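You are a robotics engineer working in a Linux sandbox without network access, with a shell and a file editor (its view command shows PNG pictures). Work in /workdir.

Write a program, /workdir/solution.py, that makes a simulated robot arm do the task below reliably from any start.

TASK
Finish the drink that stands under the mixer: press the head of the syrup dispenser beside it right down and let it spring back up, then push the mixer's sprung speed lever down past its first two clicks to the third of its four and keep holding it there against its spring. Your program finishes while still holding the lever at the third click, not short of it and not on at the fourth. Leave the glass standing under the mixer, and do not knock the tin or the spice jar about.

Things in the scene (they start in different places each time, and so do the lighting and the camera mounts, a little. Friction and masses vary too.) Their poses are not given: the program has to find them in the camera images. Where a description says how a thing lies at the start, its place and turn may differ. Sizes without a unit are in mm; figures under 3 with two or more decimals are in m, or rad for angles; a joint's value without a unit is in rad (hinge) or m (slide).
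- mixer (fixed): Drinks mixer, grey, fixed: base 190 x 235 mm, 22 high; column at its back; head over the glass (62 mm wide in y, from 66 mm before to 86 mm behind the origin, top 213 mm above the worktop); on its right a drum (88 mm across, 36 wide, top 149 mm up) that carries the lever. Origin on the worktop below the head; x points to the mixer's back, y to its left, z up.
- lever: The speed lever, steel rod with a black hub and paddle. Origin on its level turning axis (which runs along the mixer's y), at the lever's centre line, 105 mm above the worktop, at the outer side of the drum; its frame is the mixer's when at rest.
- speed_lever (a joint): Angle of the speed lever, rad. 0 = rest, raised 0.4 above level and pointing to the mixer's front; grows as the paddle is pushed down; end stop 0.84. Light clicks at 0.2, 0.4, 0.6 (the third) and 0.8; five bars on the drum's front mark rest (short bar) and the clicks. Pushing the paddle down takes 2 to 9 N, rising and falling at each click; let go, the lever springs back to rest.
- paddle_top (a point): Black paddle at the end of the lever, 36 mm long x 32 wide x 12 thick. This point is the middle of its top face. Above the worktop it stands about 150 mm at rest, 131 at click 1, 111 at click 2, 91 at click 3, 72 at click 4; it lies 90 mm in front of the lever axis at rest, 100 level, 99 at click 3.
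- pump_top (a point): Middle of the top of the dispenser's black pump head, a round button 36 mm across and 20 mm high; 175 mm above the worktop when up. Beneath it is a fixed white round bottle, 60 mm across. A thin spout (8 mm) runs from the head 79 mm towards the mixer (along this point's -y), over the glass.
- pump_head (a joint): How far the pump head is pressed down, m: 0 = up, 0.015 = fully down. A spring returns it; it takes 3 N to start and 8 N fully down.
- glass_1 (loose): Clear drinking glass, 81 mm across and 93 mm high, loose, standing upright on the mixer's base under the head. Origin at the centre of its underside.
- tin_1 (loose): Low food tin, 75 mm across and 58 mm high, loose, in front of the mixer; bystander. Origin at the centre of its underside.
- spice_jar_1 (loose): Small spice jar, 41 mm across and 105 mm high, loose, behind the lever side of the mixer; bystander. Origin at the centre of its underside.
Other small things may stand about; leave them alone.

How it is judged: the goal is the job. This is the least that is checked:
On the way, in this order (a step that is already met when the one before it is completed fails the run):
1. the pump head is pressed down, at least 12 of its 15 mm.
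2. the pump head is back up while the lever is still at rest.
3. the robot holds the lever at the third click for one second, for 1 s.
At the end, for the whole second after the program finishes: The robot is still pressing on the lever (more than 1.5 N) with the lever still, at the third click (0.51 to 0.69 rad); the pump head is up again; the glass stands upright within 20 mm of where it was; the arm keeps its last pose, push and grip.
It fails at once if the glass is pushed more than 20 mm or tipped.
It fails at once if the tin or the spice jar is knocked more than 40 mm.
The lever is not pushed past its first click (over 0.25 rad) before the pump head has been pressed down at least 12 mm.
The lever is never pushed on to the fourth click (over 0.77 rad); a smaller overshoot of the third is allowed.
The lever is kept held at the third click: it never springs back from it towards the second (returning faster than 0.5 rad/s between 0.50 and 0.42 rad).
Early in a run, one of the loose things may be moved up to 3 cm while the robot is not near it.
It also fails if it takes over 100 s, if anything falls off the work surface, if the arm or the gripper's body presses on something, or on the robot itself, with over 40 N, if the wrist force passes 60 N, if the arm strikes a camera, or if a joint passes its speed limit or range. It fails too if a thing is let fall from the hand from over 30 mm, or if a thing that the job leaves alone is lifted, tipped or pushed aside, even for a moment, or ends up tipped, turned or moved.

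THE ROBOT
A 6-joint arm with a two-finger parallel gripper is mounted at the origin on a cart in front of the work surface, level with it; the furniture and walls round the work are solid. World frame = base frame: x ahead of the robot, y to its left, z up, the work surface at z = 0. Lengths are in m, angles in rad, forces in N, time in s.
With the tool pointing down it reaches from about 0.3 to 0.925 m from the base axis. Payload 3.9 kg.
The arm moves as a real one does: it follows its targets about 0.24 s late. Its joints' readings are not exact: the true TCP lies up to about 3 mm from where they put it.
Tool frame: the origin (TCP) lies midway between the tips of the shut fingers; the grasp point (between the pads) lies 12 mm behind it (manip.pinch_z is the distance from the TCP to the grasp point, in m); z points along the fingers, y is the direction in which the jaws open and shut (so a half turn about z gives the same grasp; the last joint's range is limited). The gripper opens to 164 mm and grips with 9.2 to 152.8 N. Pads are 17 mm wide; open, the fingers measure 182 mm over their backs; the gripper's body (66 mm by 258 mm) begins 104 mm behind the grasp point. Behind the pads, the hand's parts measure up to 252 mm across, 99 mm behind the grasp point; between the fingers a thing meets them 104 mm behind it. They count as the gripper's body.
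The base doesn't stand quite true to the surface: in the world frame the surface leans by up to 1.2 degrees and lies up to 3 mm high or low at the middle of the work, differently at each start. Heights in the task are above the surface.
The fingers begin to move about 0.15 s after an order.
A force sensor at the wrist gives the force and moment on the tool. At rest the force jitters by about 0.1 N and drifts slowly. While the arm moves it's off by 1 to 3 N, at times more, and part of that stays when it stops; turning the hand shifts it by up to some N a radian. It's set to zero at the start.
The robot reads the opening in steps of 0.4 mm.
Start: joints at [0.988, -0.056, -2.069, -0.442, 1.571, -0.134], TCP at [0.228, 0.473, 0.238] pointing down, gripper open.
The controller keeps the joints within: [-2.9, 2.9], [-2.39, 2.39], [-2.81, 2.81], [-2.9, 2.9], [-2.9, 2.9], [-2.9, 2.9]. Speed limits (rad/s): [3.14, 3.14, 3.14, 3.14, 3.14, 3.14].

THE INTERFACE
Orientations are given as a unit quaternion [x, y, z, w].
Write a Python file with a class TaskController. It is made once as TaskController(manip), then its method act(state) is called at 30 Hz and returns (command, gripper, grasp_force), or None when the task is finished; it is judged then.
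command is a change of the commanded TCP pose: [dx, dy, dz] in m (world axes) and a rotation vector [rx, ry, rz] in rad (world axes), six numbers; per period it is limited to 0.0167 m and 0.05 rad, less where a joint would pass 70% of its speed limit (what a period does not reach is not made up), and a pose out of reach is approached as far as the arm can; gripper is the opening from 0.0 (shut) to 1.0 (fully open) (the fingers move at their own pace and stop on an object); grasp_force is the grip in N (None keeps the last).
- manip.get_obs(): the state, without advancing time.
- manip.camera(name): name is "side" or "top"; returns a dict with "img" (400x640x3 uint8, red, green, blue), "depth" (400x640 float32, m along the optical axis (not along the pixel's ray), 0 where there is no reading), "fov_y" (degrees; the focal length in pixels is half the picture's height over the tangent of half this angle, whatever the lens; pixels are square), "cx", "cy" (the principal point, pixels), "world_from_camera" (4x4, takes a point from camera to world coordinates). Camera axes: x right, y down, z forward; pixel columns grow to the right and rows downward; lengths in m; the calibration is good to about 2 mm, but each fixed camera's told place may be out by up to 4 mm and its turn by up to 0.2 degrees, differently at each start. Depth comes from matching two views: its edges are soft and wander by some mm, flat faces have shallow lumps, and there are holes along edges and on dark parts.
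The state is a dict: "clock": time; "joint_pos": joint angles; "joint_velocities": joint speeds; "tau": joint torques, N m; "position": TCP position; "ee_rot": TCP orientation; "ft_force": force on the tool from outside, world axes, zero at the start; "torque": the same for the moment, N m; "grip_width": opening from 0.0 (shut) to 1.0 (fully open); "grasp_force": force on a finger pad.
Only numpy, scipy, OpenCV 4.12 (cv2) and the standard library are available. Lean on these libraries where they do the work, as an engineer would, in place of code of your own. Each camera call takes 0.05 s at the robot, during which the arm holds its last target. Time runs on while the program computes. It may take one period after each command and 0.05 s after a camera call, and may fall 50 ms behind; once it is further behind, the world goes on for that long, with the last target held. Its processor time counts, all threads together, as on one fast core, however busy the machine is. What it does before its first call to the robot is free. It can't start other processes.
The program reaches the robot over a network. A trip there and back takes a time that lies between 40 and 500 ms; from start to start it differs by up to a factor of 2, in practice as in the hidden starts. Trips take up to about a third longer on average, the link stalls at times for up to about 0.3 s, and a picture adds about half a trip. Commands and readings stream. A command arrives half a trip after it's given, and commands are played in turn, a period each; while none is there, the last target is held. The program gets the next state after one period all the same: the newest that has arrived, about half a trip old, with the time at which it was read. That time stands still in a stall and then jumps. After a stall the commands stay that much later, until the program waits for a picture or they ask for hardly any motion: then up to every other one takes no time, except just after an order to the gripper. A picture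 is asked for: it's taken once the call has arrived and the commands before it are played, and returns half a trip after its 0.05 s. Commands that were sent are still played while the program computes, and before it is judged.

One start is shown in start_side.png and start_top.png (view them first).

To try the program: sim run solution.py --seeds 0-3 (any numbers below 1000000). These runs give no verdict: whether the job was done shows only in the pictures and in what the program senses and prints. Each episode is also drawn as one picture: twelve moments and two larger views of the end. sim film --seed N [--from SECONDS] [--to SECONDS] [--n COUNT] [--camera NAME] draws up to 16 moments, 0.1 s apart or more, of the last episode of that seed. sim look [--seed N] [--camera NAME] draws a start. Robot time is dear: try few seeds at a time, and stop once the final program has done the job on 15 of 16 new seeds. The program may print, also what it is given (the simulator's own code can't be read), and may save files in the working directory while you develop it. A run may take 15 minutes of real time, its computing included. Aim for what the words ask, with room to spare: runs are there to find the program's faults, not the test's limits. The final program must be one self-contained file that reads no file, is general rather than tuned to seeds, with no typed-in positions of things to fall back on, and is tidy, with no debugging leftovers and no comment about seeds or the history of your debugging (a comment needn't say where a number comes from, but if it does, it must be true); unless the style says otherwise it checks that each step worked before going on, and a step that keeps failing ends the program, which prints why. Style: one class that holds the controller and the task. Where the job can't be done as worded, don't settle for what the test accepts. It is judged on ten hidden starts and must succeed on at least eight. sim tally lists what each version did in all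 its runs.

View /workdir/start_side.png

View /workdir/start_top.png

```bash
cd /workdir; ls -la; sim --help; sim run --help; nproc; python3 -c "import matplotlib; print(matplotlib.__version__)"
```

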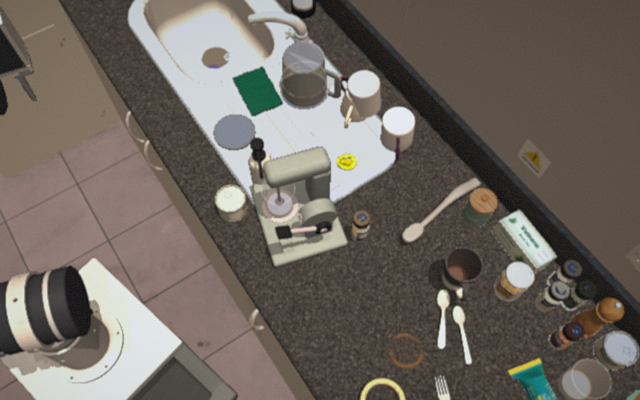

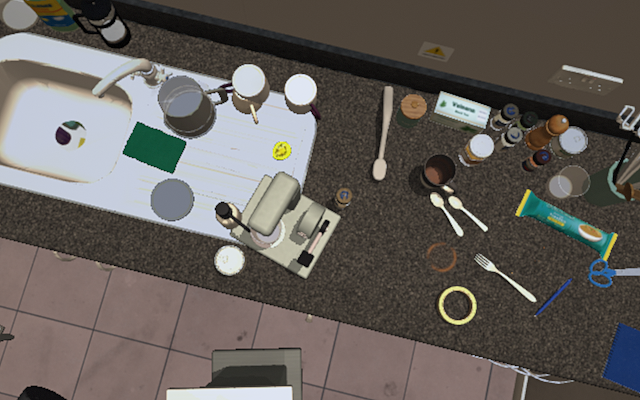

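```text
total 824
drwxr-xr-x  3 agent agent   4096 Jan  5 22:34 .
drwxr-xr-x 23 root  root    4096 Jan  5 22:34 ..
drwxr-xr-x  2 agent agent   4096 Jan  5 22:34 pics
-rw-r--r--  1 agent agent 417892 Jan  1  1970 start_side.png
-rw-r--r--  1 agent agent 407408 Jan  1  1970 start_top.png
usage: sim [-h] {run,look,film,tally} ...

positional arguments:
  {run,look,film,tally}

options:
  -h, --help            show this help message and exit
usage: sim run [-h] [--seeds SEEDS] [--film] program

positional arguments:
  program

options:
  -h, --help     show this help message and exit
  --seeds SEEDS
  --film
4
Traceback (most recent call last):
  File "<string>", line 1, in <module>
    import matplotlib; print(matplotlib.__version__)
    ^^^^^^^^^^^^^^^^^
ModuleNotFoundError: No module named 'matplotlib'
```

```bash
cd /workdir; mkdir -p data; cat > cap.py <<'E'
import numpy as np, pickle, time, os
class TaskController:
    def __init__(s, manip):
        s.m=manip
    def act(s, st):
        d={'st':st,'side':[],'top':[]}
        for i in range(3):
            for c in ('side','top'): d[c].append(s.m.camera(c))
        n=len(os.listdir('data'))
        pickle.dump(d,open('data/%d_%d.pkl'%(n,time.time()*1000%1e8),'wb'))
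        print(n, st, s.m.get_obs()['clock'], s.m.pinch_z, [a for a in dir(s.m) if a[0]!='_'])
        for c in ('side','top'): print({k:v for k,v in d[c][0].items() if k not in('img','depth')})
        return None
E
sim run cap.py --seeds 0-5; ls data pics; sim look --help; sim film --help; sim tally
```

```text
seed 0: ran (4.66 s)
  peaks (forces smoothed over 0.04 s; joint_speed as a share of its limit): {'wrist_N': 0.03, 'joint_speed': 0.0}
  printed:
    3 {'clock': 0.0, 'joint_pos': array([ 0.98777379, -0.05624722, -2.06890898, -0.44136527,  1.57080159,
           -0.13427142]), 'joint_velocities': array([ 8.15217596e-04, -8.17747947e-04, -6.84960546e-04, -4.63018531e-04,
           -7.88875143e-04,  3.44870303e-05]), 'tau': array([-8.82103655e-02, -3.14103971e+01,  3.31396184e+01, -7.79373439e+00,
           -1.42959790e-02,  5.61264143e-03]), 'position': array([0.22774215, 0.4728934 , 0.23837005]), 'ee_rot': array([ 8.46711448e-01,  5.32052311e-01, -2.28743956e-04,  1.01116451e-04]), 'ft_force': array([0., 0., 0.]), 'torque': array([-5.19305724e-05, -7.30679744e-04,  4.41995776e-04]), 'grasp_force': 0.0, 'grip_width': 0.9994879921979763} 3.2 0.0115 ['MotionError', 'camera', 'get_obs', 'pinch_z']
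    {'fov_y': 38.915581968345144, 'cx': 315.6683619886984, 'cy': 201.92821905411873, 'world_from_camera': array([[ 0.60222819, -0.7108178 ,  0.36339958,  0.08769529],
           [-0.79804679, -0.5240353 ,  0.29750351, -0.60880385],
           [-0.02103658, -0.46917487, -0.88285469,  1.28586332],
           [ 0.        ,  0.        ,  0.        ,  1.        ]])}
    {'fov_y': 40.14433891985566, 'cx': 313.037066913197, 'cy': 207.97581310694784, 'world_from_camera': array([[ 0.00403795, -0.9878346 ,  0.15545577,  0.37882929],
           [-0.99995348, -0.002627  ,  0.00928058, -0.20182777],
           [-0.00875929, -0.15548601, -0.98779926,  1.42478831],
           [ 0.        ,  0.        ,  0.        ,  1.        ]])}
seed 1: ran (5.26 s)
  peaks (forces smoothed over 0.04 s; joint_speed as a share of its limit): {'wrist_N': 0.07, 'joint_speed': 0.0}
  printed:
    1 {'clock': 0.0, 'joint_pos': array([ 0.98781159, -0.0559729 , -2.06954062, -0.44139982,  1.57081397,
           -0.13418347]), 'joint_velocities': array([-0.00022324,  0.00020798, -0.00040955,  0.00077421,  0.00083065,
            0.00068969]), 'tau': array([-4.36160898e-01, -2.59747530e+01,  2.97027273e+01, -7.84144111e+00,
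           -1.91577820e-02,  1.31267085e-02]), 'position': array([0.22756244, 0.47266345, 0.23789164]), 'ee_rot': array([ 8.46724621e-01,  5.32030963e-01, -6.27915325e-04,  2.75867578e-04]), 'ft_force': array([0., 0., 0.]), 'torque': array([0.00846899, 0.00564567, 0.00319121]), 'grasp_force': 0.0, 'grip_width': 0.9994879921979763} 3.7583 0.0115 ['MotionError', 'camera', 'get_obs', 'pinch_z']
    {'fov_y': 38.915581968345144, 'cx': 315.6683619886984, 'cy': 201.92821905411873, 'world_from_camera': array([[ 0.61311374, -0.71800296,  0.32948944,  0.12655367],
           [-0.78987874, -0.5500151 ,  0.27124707, -0.58782596],
           [-0.01353203, -0.42656201, -0.90435708,  1.31827194],
           [ 0.        ,  0.        ,  0.        ,  1.        ]])}
    {'fov_y': 40.14433891985566, 'cx': 313.037066913197, 'cy': 207.97581310694784, 'world_from_camera': array([[-0.01912504, -0.99319876,  0.11484973,  0.40410996],
           [-0.99979314,  0.0182028 , -0.00907341, -0.19585782],
           [ 0.00692112, -0.1149995 , -0.99334144,  1.42189596],
           [ 0.        ,  0.        ,  0.        ,  1.        ]])}
seed 2: ran (6.1 s)
  peaks (forces smoothed over 0.04 s; joint_speed as a share of its limit): {'wrist_N': 0.03, 'joint_speed': 0.0}
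  printed:
    2 {'clock': 0.0, 'joint_pos': array([ 0.98785074, -0.05621694, -2.06893422, -0.44136859,  1.570774  ,
           -0.13415666]), 'joint_velocities': array([-6.74012653e-05, -1.03992256e-03,  6.12022305e-04, -9.59902061e-04,
            7.06347507e-04, -7.04079173e-04]), 'tau': array([-3.42010115e-03, -3.16224769e+01,  3.30770888e+01, -7.77962089e+00,
           -7.69030671e-03, -1.01909659e-02]), 'position': array([0.22770641, 0.47289661, 0.23834131]), 'ee_rot': array([ 8.46721499e-01,  5.32036302e-01, -2.46779049e-04,  1.24502468e-04]), 'ft_force': array([0., 0., 0.]), 'torque': array([-0.00013001,  0.00123036,  0.00092781]), 'grasp_force': 0.0, 'grip_width': 0.9994879921979763} 4.5417 0.0115 ['MotionError', 'camera', 'get_obs', 'pinch_z']
    {'fov_y': 38.915581968345144, 'cx': 315.6683619886984, 'cy': 201.92821905411873, 'world_from_camera': array([[ 0.63356725, -0.68358995,  0.36234972,  0.10472022],
           [-0.77345002, -0.54800887,  0.31852997, -0.61360771],
           [-0.01917303, -0.48206955, -0.87592314,  1.2973303 ],
           [ 0.        ,  0.        ,  0.        ,  1.        ]])}
    {'fov_y': 40.14433891985566, 'cx': 313.037066913197, 'cy': 207.97581310694784, 'world_from_camera': array([[-0.02878684, -0.98762627,  0.15416115,  0.36001894],
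           [-0.99937251,  0.03162052,  0.01596044, -0.22403262],
           [-0.02063761, -0.15360496, -0.9879168 ,  1.44419838],
           [ 0.        ,  0.        ,  0.        ,  1.        ]])}
seed 3: ran (4.94 s)
  peaks (forces smoothed over 0.04 s; joint_speed as a share of its limit): {'wrist_N': 0.06, 'joint_speed': 0.0}
  printed:
    0 {'clock': 0.0, 'joint_pos': array([ 0.98781234, -0.05622644, -2.06954518, -0.44137698,  1.57084725,
           -0.13420091]), 'joint_velocities': array([-4.56853777e-04,  5.91088065e-05,  7.47739960e-05,  7.47509775e-04,
           -3.37748359e-04, -4.73138561e-04]), 'tau': array([ 4.88226143e-01, -3.17248590e+01,  2.93494394e+01, -7.75074506e+00,
            5.38113279e-02, -1.89331811e-03]), 'position': array([0.22755357, 0.47266917, 0.2380159 ]), 'ee_rot': array([ 8.46719844e-01,  5.32038700e-01, -5.31879099e-04,  2.13906515e-04]), 'ft_force': array([0., 0., 0.]), 'torque': array([-0.00666717,  0.00104426,  0.00508255]), 'grasp_force': 0.0, 'grip_width': 0.9994879921979763} 3.4417 0.0115 ['MotionError', 'camera', 'get_obs', 'pinch_z']
    {'fov_y': 38.915581968345144, 'cx': 315.6683619886984, 'cy': 201.92821905411873, 'world_from_camera': array([[ 0.65529054, -0.65162219,  0.38207698,  0.06121266],
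           [-0.7549799 , -0.5813833 ,  0.30331305, -0.60635362],
           [ 0.02448766, -0.48721861, -0.87293664,  1.28690047],
           [ 0.        ,  0.        ,  0.        ,  1.        ]])}
    {'fov_y': 40.14433891985566, 'cx': 313.037066913197, 'cy': 207.97581310694784, 'world_from_camera': array([[-0.01230859, -0.98732273,  0.15824768,  0.3520401 ],
           [-0.99985805,  0.01397363,  0.00941333, -0.21281161],
           [-0.01150529, -0.15810935, -0.98735458,  1.43450127],
           [ 0.        ,  0.        ,  0.        ,  1.        ]])}
seed 4: ran (5.92 s)
  peaks (forces smoothed over 0.04 s; joint_speed as a share of its limit): {'wrist_N': 0.04, 'joint_speed': 0.0}
  printed:
    4 {'clock': 0.0, 'joint_pos': array([ 0.9878174 , -0.05620728, -2.06952863, -0.44134579,  1.57081835,
           -0.13420318]), 'joint_velocities': array([-0.00017219, -0.0004575 , -0.00029355, -0.00130578, -0.00069078,
            0.00057378]), 'tau': array([-2.92960385e-01, -3.06817477e+01,  2.96887077e+01, -7.83837431e+00,
           -3.00113652e-02, -7.81139982e-03]), 'position': array([0.2275571 , 0.47266327, 0.238008  ]), 'ee_rot': array([ 8.46717883e-01,  5.32041802e-01, -5.41277185e-04,  2.34058233e-04]), 'ft_force': array([0., 0., 0.]), 'torque': array([ 0.0011827 , -0.00221205,  0.01035131]), 'grasp_force': 0.0, 'grip_width': 0.9994879921979763} 4.3833 0.0115 ['MotionError', 'camera', 'get_obs', 'pinch_z']
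    {'fov_y': 38.915581968345144, 'cx': 315.6683619886984, 'cy': 201.92821905411873, 'world_from_camera': array([[ 0.61526162, -0.70240898,  0.35787536,  0.10935501],
           [-0.78830962, -0.55084356,  0.27411553, -0.58266456],
           [ 0.00459213, -0.45076935, -0.89262865,  1.32077347],
           [ 0.        ,  0.        ,  0.        ,  1.        ]])}
    {'fov_y': 40.14433891985566, 'cx': 313.037066913197, 'cy': 207.97581310694784, 'world_from_camera': array([[-0.03125206, -0.9887957 ,  0.14596703,  0.39903354],
           [-0.9994783 ,  0.02972511, -0.01263087, -0.19391086],
           [ 0.00815046, -0.14628562, -0.98920882,  1.42160856],
           [ 0.        ,  0.        ,  0.        ,  1.        ]])}
seed 5: ran (6.07 s)
  peaks (forces smoothed over 0.04 s; joint_speed as a share of its limit): {'wrist_N': 0.03, 'joint_speed': 0.0}
  printed:
    5 {'clock': 0.0, 'joint_pos': array([ 0.98782257, -0.05625334, -2.06953131, -0.44142737,  1.57082565,
           -0.13424504]), 'joint_velocities': array([ 3.39398443e-04,  8.69672691e-04, -3.71153726e-04, -1.02576458e-03,
            5.40901095e-04, -9.42702880e-05]), 'tau': array([-1.33310966e-01, -3.16759579e+01,  2.93605550e+01, -7.76002147e+00,
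           -3.95414357e-02,  6.55042958e-03]), 'position': array([0.22756673, 0.47268682, 0.23804862]), 'ee_rot': array([ 8.46705403e-01,  5.32061728e-01, -4.85924170e-04,  2.04862956e-04]), 'ft_force': array([0., 0., 0.]), 'torque': array([-0.009962  , -0.00350375, -0.0008499 ]), 'grasp_force': 0.0, 'grip_width': 0.9994879921979763} 4.5417 0.0115 ['MotionError', 'camera', 'get_obs', 'pinch_z']
    {'fov_y': 38.915581968345144, 'cx': 315.6683619886984, 'cy': 201.92821905411873, 'world_from_camera': array([[ 0.66099713, -0.66938983,  0.33911657,  0.11730807],
           [-0.75001511, -0.57510077,  0.32670544, -0.62145677],
           [-0.0236671 , -0.47029391, -0.88219245,  1.28748051],
           [ 0.        ,  0.        ,  0.        ,  1.        ]])}
    {'fov_y': 40.14433891985566, 'cx': 313.037066913197, 'cy': 207.97581310694784, 'world_from_camera': array([[-0.0183524 , -0.98656294,  0.16234766,  0.35669651],
           [-0.99970141,  0.0207266 ,  0.01294243, -0.22321158],
           [-0.01613344, -0.16206166, -0.98664874,  1.44503468],
           [ 0.        ,  0.        ,  0.        ,  1.        ]])}
6 run
data:
0_88527734.pkl
1_88527966.pkl
2_88528336.pkl
3_88528435.pkl
4_88537583.pkl
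5_88537911.pkl

pics:
usage: sim look [-h] [--seed SEED] [--camera CAMERA]

options:
  -h, --help       show this help message and exit
  --seed SEED
  --camera CAMERA
usage: sim film [-h] [--seed SEED] [--from START] [--to STOP] [--n N]
                [--camera CAMERA]

options:
  -h, --help       show this help message and exit
  --seed SEED
  --from START
  --to STOP
  --n N
  --camera CAMERA
version 1, cap.py: 6 runs, on seeds 0-5; peak wrist force 0 N, highest fall 0 mm, largest shift of a thing to be left alone 0 mm
The program as it stands hasn't run.
```

```bash
cd /workdir; cat > vis.py <<'E'
import numpy as np, pickle, glob, cv2
def cloud(c):
    d=c['depth'];h,w=d.shape;f=h/2/np.tan(np.radians(c['fov_y'])/2)
    v,u=np.mgrid[:h,:w]
    P=np.stack([(u-c['cx'])/f*d,(v-c['cy'])/f*d,d],-1)
    T=c['world_from_camera'];return P@T[:3,:3].T+T[:3,3]
if __name__=='__main__':
  rows=[];full=[]
  for fn in sorted(glob.glob('data/*.pkl'))[:6]:
    d=pickle.load(open(fn,'rb'))
    full.append(np.hstack([d[c][0]['img'][...,::-1] for c in('side','top')]))
  cv2.imwrite('a.png',np.vstack(full[:3]));cv2.imwrite('b.png',np.vstack(full[3:]))
E
python3 vis.py
```

View /workdir/a.png

View /workdir/b.png

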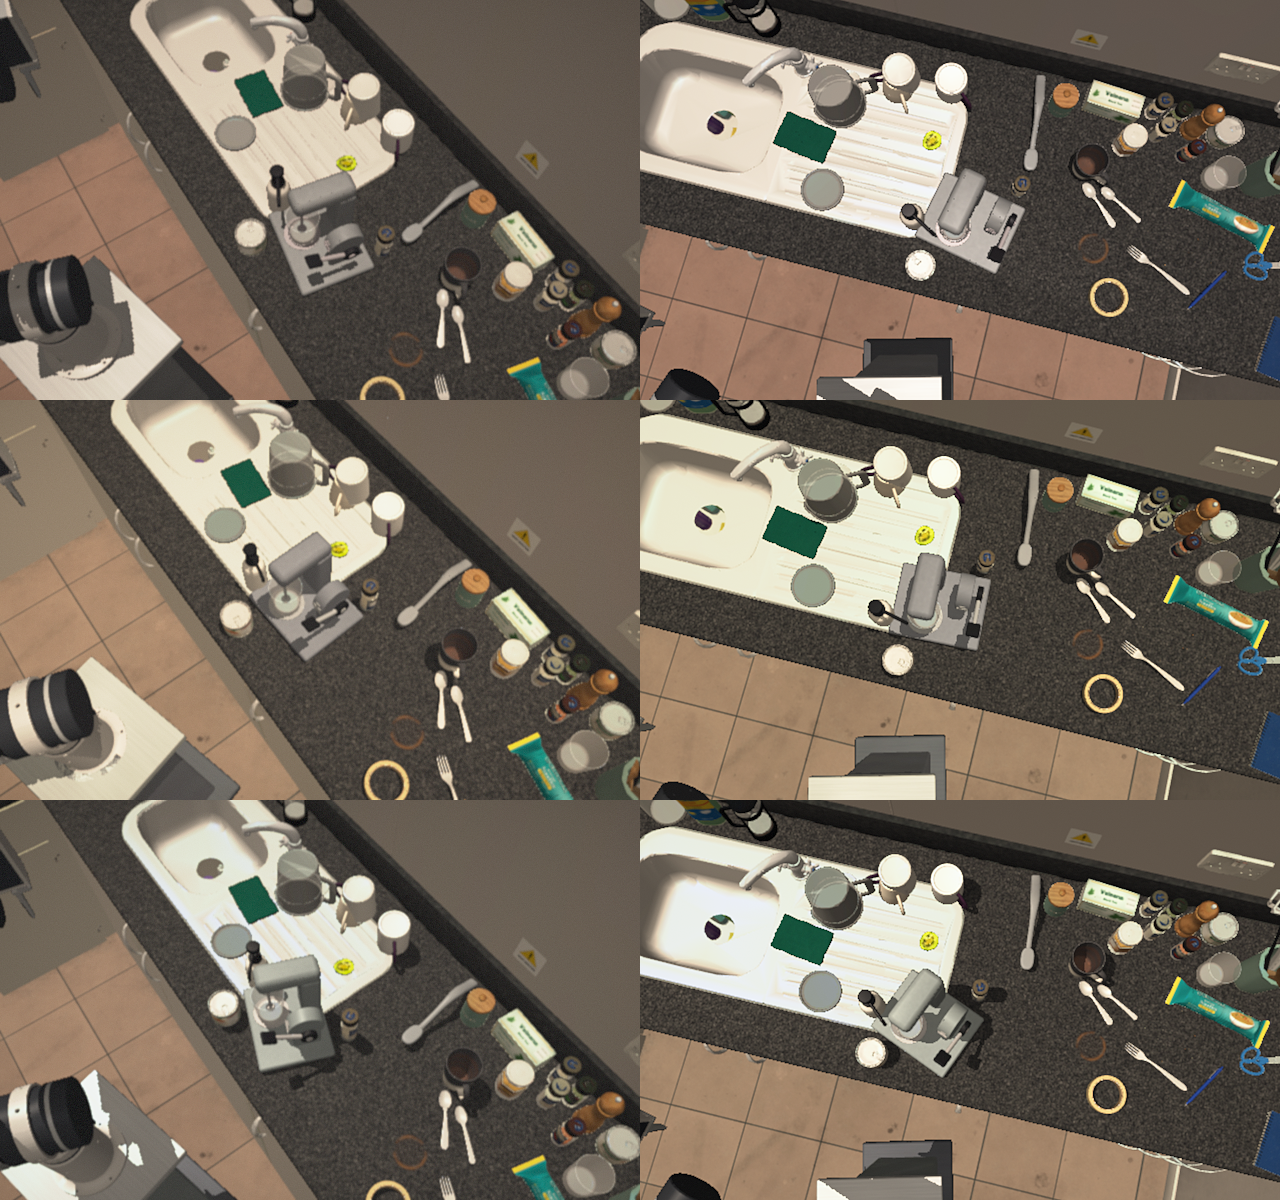

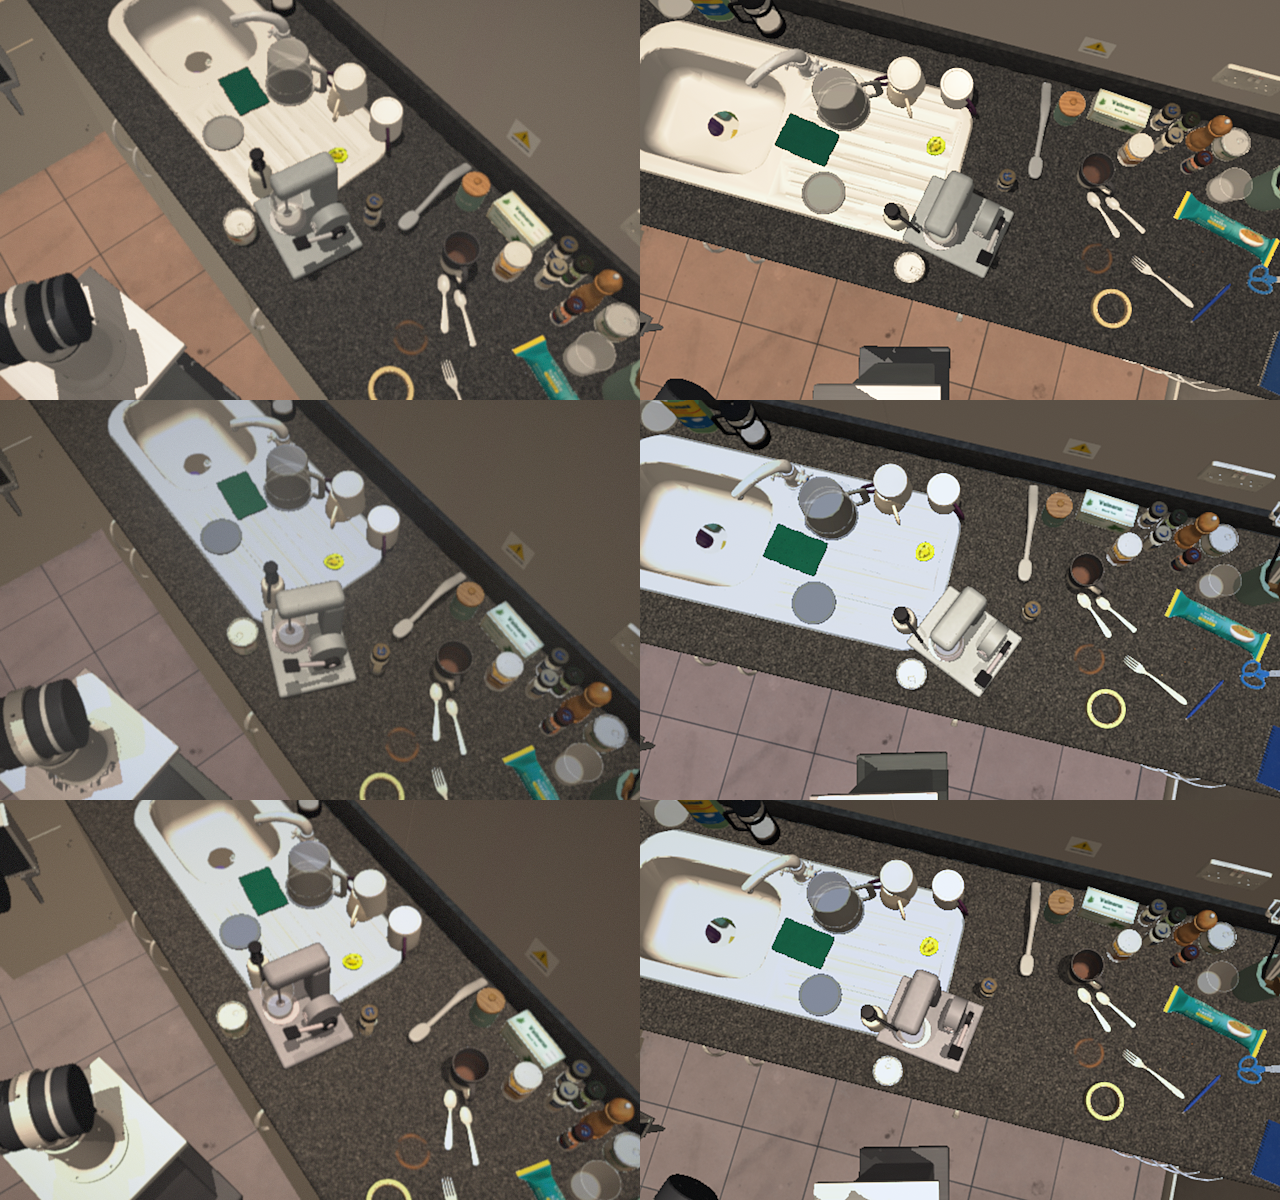

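```bash
cd /workdir; cat > v2.py <<'E'
from vis import *
rows=[]
for fn in sorted(glob.glob('data/*.pkl'))[0:5:2]:
    d=pickle.load(open(fn,'rb'));r=[]
    for c,(u,v) in (('side',(305,220)),('top',(310,225))):
        k=d[c][0];P=cloud(k);z=P[...,2]
        im=cv2.applyColorMap(np.clip((z+.02)/.25*255,0,255).astype('u1'),cv2.COLORMAP_TURBO);im[k['depth']==0]=0
        for I in (k['img'][...,::-1],im):
            r.append(cv2.resize(I[v-80:v+80,u-80:u+80],None,fx=3,fy=3,interpolation=cv2.INTER_NEAREST))
        a,b=d[c][0]['depth'],d[c][1]['depth'];m=(a>0)&(b>0);print(c,np.median(abs(a-b)[m]),m.mean(),(a>0).mean(), np.abs(d[c][0]['img'].astype(float)-d[c][1]['img']).mean())
    rows.append(np.hstack(r))
cv2.imwrite('a.png',np.vstack(rows))
E
python3 v2.py
```

View /workdir/a.png

```text
side 0.0036917329 0.9354296875 0.95803125 1.9442604166666666
top 0.003926754 0.93975 0.95907421875 0.6430442708333334
side 0.003698647 0.9385859375 0.95743359375 1.8707239583333333
top 0.003954172 0.93575390625 0.957 0.6381484375
side 0.0036511421 0.9455625 0.96223046875 1.9004934895833334
top 0.0037764907 0.9446484375 0.96068359375 0.6288723958333333
```

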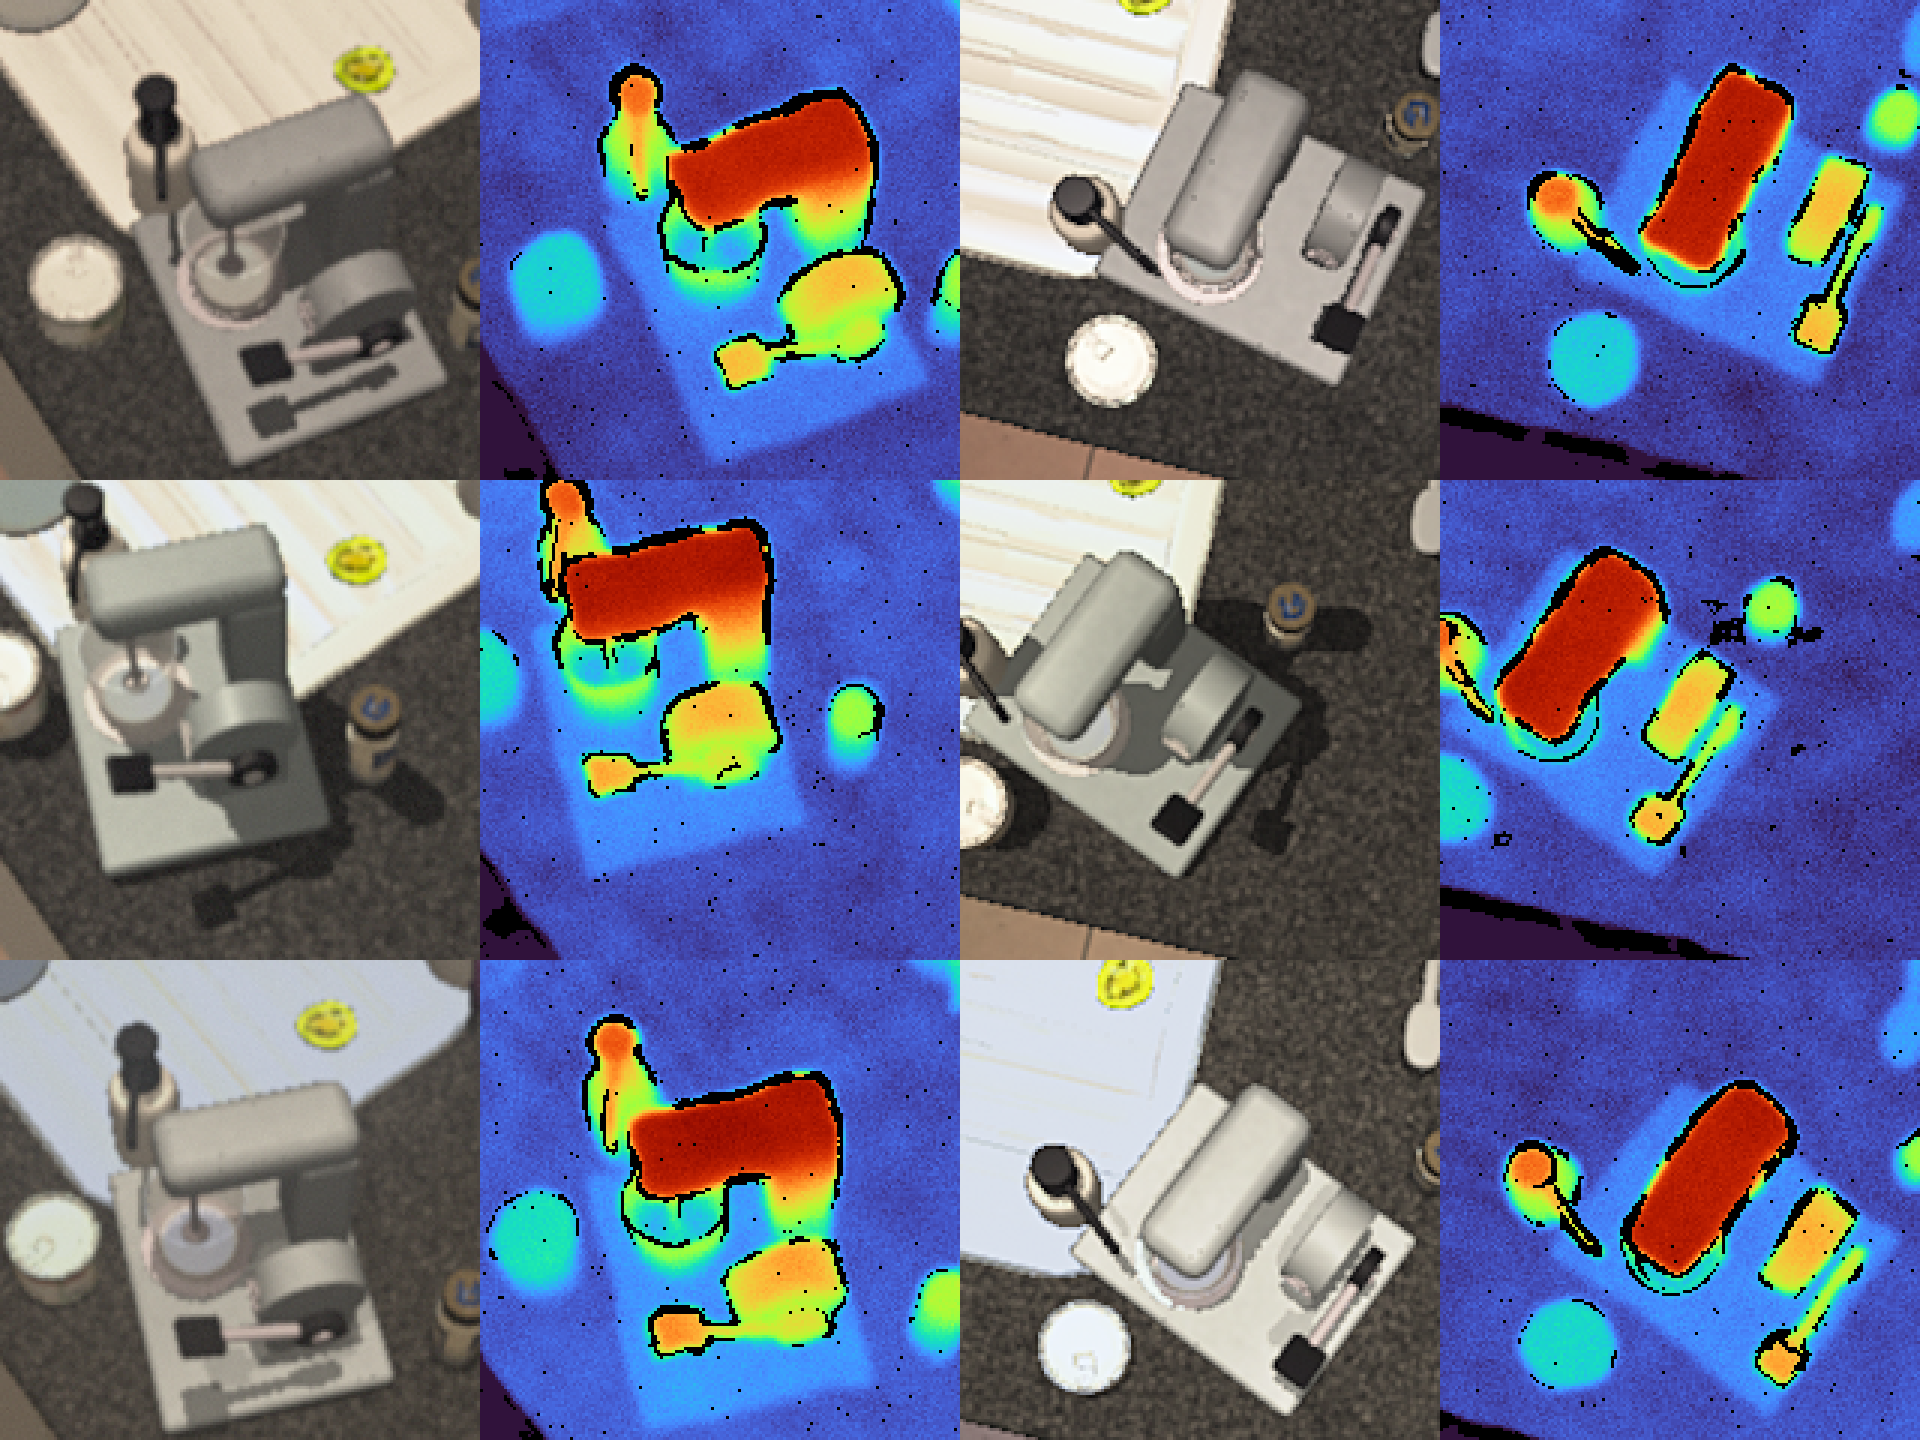

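```bash
cd /workdir; cat > v3.py <<'E'
from vis import *
from scipy import ndimage as ni
np.set_printoptions(precision=4,suppress=True)
def fuse(L):
    c=dict(L[0]);D=np.stack([k['depth'] for k in L]);n=(D>0).sum(0)
    c['depth']=D.sum(0)/np.maximum(n,1);c['img']=np.mean([k['img'] for k in L],0);return c
rows=[]
for fn in sorted(glob.glob('data/*.pkl')):
    d=pickle.load(open(fn,'rb'));r=[]
    for c in ('top','side'):
        k=fuse(d[c]);P=cloud(k);ok=k['depth']>0
        rr=np.hypot(P[...,0],P[...,1]);ok&=(rr>.3)&(rr<.95)&(P[...,0]>.3)
        Q=P[ok&(abs(P[...,2])<.025)];A=np.c_[Q[:,:2],np.ones(len(Q))];m=np.ones(len(Q),bool)
        for t in(.015,.008,.005,.005,.005):
            w=np.linalg.lstsq(A[m],Q[m,2],rcond=None)[0];m=abs(A@w-Q[:,2])<t
        H=P[...,2]-P[...,:2]@w[:2]-w[2]
        lab,n=ni.label(ok&(H>.195)&(H<.23));sz=np.bincount(lab.ravel());sz[0]=0;mm=lab==sz.argmax()
        q=P[mm][:,:2];ctr=q.mean(0);u,s,vt=np.linalg.svd(q-ctr,full_matrices=False);ax=vt[0]*np.sign(vt[0,0]);ay=np.array([-ax[1],ax[0]])
        o=ctr-.01*ax;X=(P[...,:2]-o)@ax;Y=(P[...,:2]-o)@ay
        pm=ok&(H>.165)&(H<.19)&(Y>.06)&(Y<.2)&(abs(X)<.15);pd=ok&(H>.135)&(H<.17)&(Y<-.09)&(Y>-.2)&(X<-.01)&(X>-.15)
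        f=lambda m:np.array([X[m].mean(),Y[m].mean(),np.median(H[m]),m.sum(),*P[m].mean(0)])
        print(fn[5],c,w,np.sort(sz)[::-1][:3],o,'yaw %.3f'%np.arctan2(ax[1],ax[0]),s/np.sqrt(len(q)/12),np.median(H[mm]).round(4),'\n    ',f(pm),f(pd))
        I=np.zeros((400,400,3),'u1');J=I.copy();s=ok&(abs(X)<.195)&(abs(Y)<.195);od=np.argsort(H[s])
        col=cv2.applyColorMap(np.clip((H+.02)/.25*255,0,255).astype('u1'),cv2.COLORMAP_TURBO)
        for x,y,cc,c2 in zip(X[s][od],Y[s][od],k['img'][s][od],col[s][od]):
            p=(int(200-y*1000),int(200-x*1000));cv2.circle(I,p,2,cc[::-1].tolist(),-1);cv2.circle(J,p,2,c2.tolist(),-1)
        r+=[I,J]
    rows.append(np.hstack(r))
cv2.imwrite('a.png',np.vstack(rows[:4]))
E
python3 v3.py
```

View /workdir/a.png

```text
0 top [ 0.0177  0.0034 -0.0113] [1400    2    1] [ 0.5559 -0.2177] yaw -0.458 [0.1424 0.0513] 0.2125 
     [ -0.0581   0.1059   0.1734 105.       0.5506  -0.0971   0.1706] [ -0.0586  -0.1212   0.1458 124.       0.4497  -0.3006   0.1411]
0 side [ 0.0214  0.002  -0.0134] [1398    1    1] [ 0.5519 -0.22  ] yaw -0.467 [0.1404 0.0539] 0.2101 
     [-0.0559  0.1084  0.1744 87.      0.5507 -0.0981  0.1715] [ -0.0591  -0.118    0.1467 124.       0.446   -0.2988   0.1413]
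1 top [-0.0191  0.0013  0.0097] [1519    2    1] [ 0.5871 -0.1446] yaw -0.242 [0.1393 0.0542] 0.2124 
     [ -0.0581   0.1039   0.1723 114.       0.5557  -0.0298   0.1705] [ -0.0575  -0.1266   0.1466 129.       0.5009  -0.2537   0.1453]
1 side [-0.0163 -0.0019  0.0094] [1354    8    1] [ 0.5868 -0.1558] yaw -0.220 [0.1424 0.0526] 0.21 
     [-0.0551  0.1093  0.1735 88.      0.5569 -0.0372  0.1732] [ -0.0603  -0.1197   0.1466 121.       0.5017  -0.2595   0.1475]
2 top [ 0.0057  0.0153 -0.0026] [1441    5    3] [ 0.5666 -0.1127] yaw -0.624 [0.1401 0.0538] 0.2117 
     [ -0.0448   0.1057   0.1746 104.       0.5921  -0.0008   0.1744] [ -0.0632  -0.1206   0.1475 129.       0.4448  -0.1736   0.1442]
2 side [0.0062 0.0171 0.0021] [1376    2    1] [ 0.564 -0.114] yaw -0.621 [0.1426 0.0533] 0.21 
     [-0.0473  0.113   0.1732 82.      0.5913  0.0054  0.1784] [ -0.0668  -0.1147   0.1475 112.       0.4429  -0.1684   0.1485]
3 top [-0.0018  0.0114  0.0087] [1444    4    2] [ 0.573  -0.1766] yaw -0.460 [0.1386 0.0528] 0.2112 
     [ -0.06     0.1124   0.1742 118.       0.5691  -0.0493   0.1801] [ -0.0599  -0.1278   0.1483 124.       0.4626  -0.2645   0.1522]
3 side [-0.004   0.0131  0.0028] [1510   12    1] [ 0.5608 -0.1759] yaw -0.415 [0.141  0.0569] 0.212 
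     [-0.0511  0.1223  0.1722 72.      0.5633 -0.0434  0.1712] [ -0.061   -0.1178   0.1482 145.       0.4574  -0.2591   0.1446]
4 top [-0.0142 -0.0039  0.0071] [1499    5    5] [ 0.5498 -0.2155] yaw -0.666 [0.1387 0.0535] 0.211 
     [ -0.06     0.1149   0.1727 103.       0.5735  -0.088    0.1713] [ -0.0629  -0.1273   0.147  111.       0.4217  -0.2768   0.149 ]
4 side [-0.0136 -0.0015  0.0129] [1540   12    1] [ 0.5443 -0.2207] yaw -0.637 [0.1422 0.0567] 0.21 
     [-0.0542  0.1206  0.1739 93.      0.5725 -0.0915  0.178 ] [ -0.0645  -0.1143   0.1488 148.       0.4245  -0.2742   0.1554]
5 top [-0.002   0.0169  0.0025] [1460    4    1] [ 0.5673 -0.1202] yaw -0.466 [0.1391 0.0558] 0.2111 
     [-0.0578  0.0998  0.1716 80.      0.5605 -0.0051  0.1725] [ -0.0477  -0.124    0.1477 120.       0.469   -0.2096   0.1446]
5 side [0.0008 0.0187 0.0069] [1429   10    1] [ 0.5597 -0.1225] yaw -0.405 [0.1399 0.055 ] 0.2108 
     [-0.0472  0.1081  0.1716 93.      0.5589 -0.0045  0.1784] [ -0.0569  -0.117    0.1454 130.       0.4613  -0.2076   0.1482]
```

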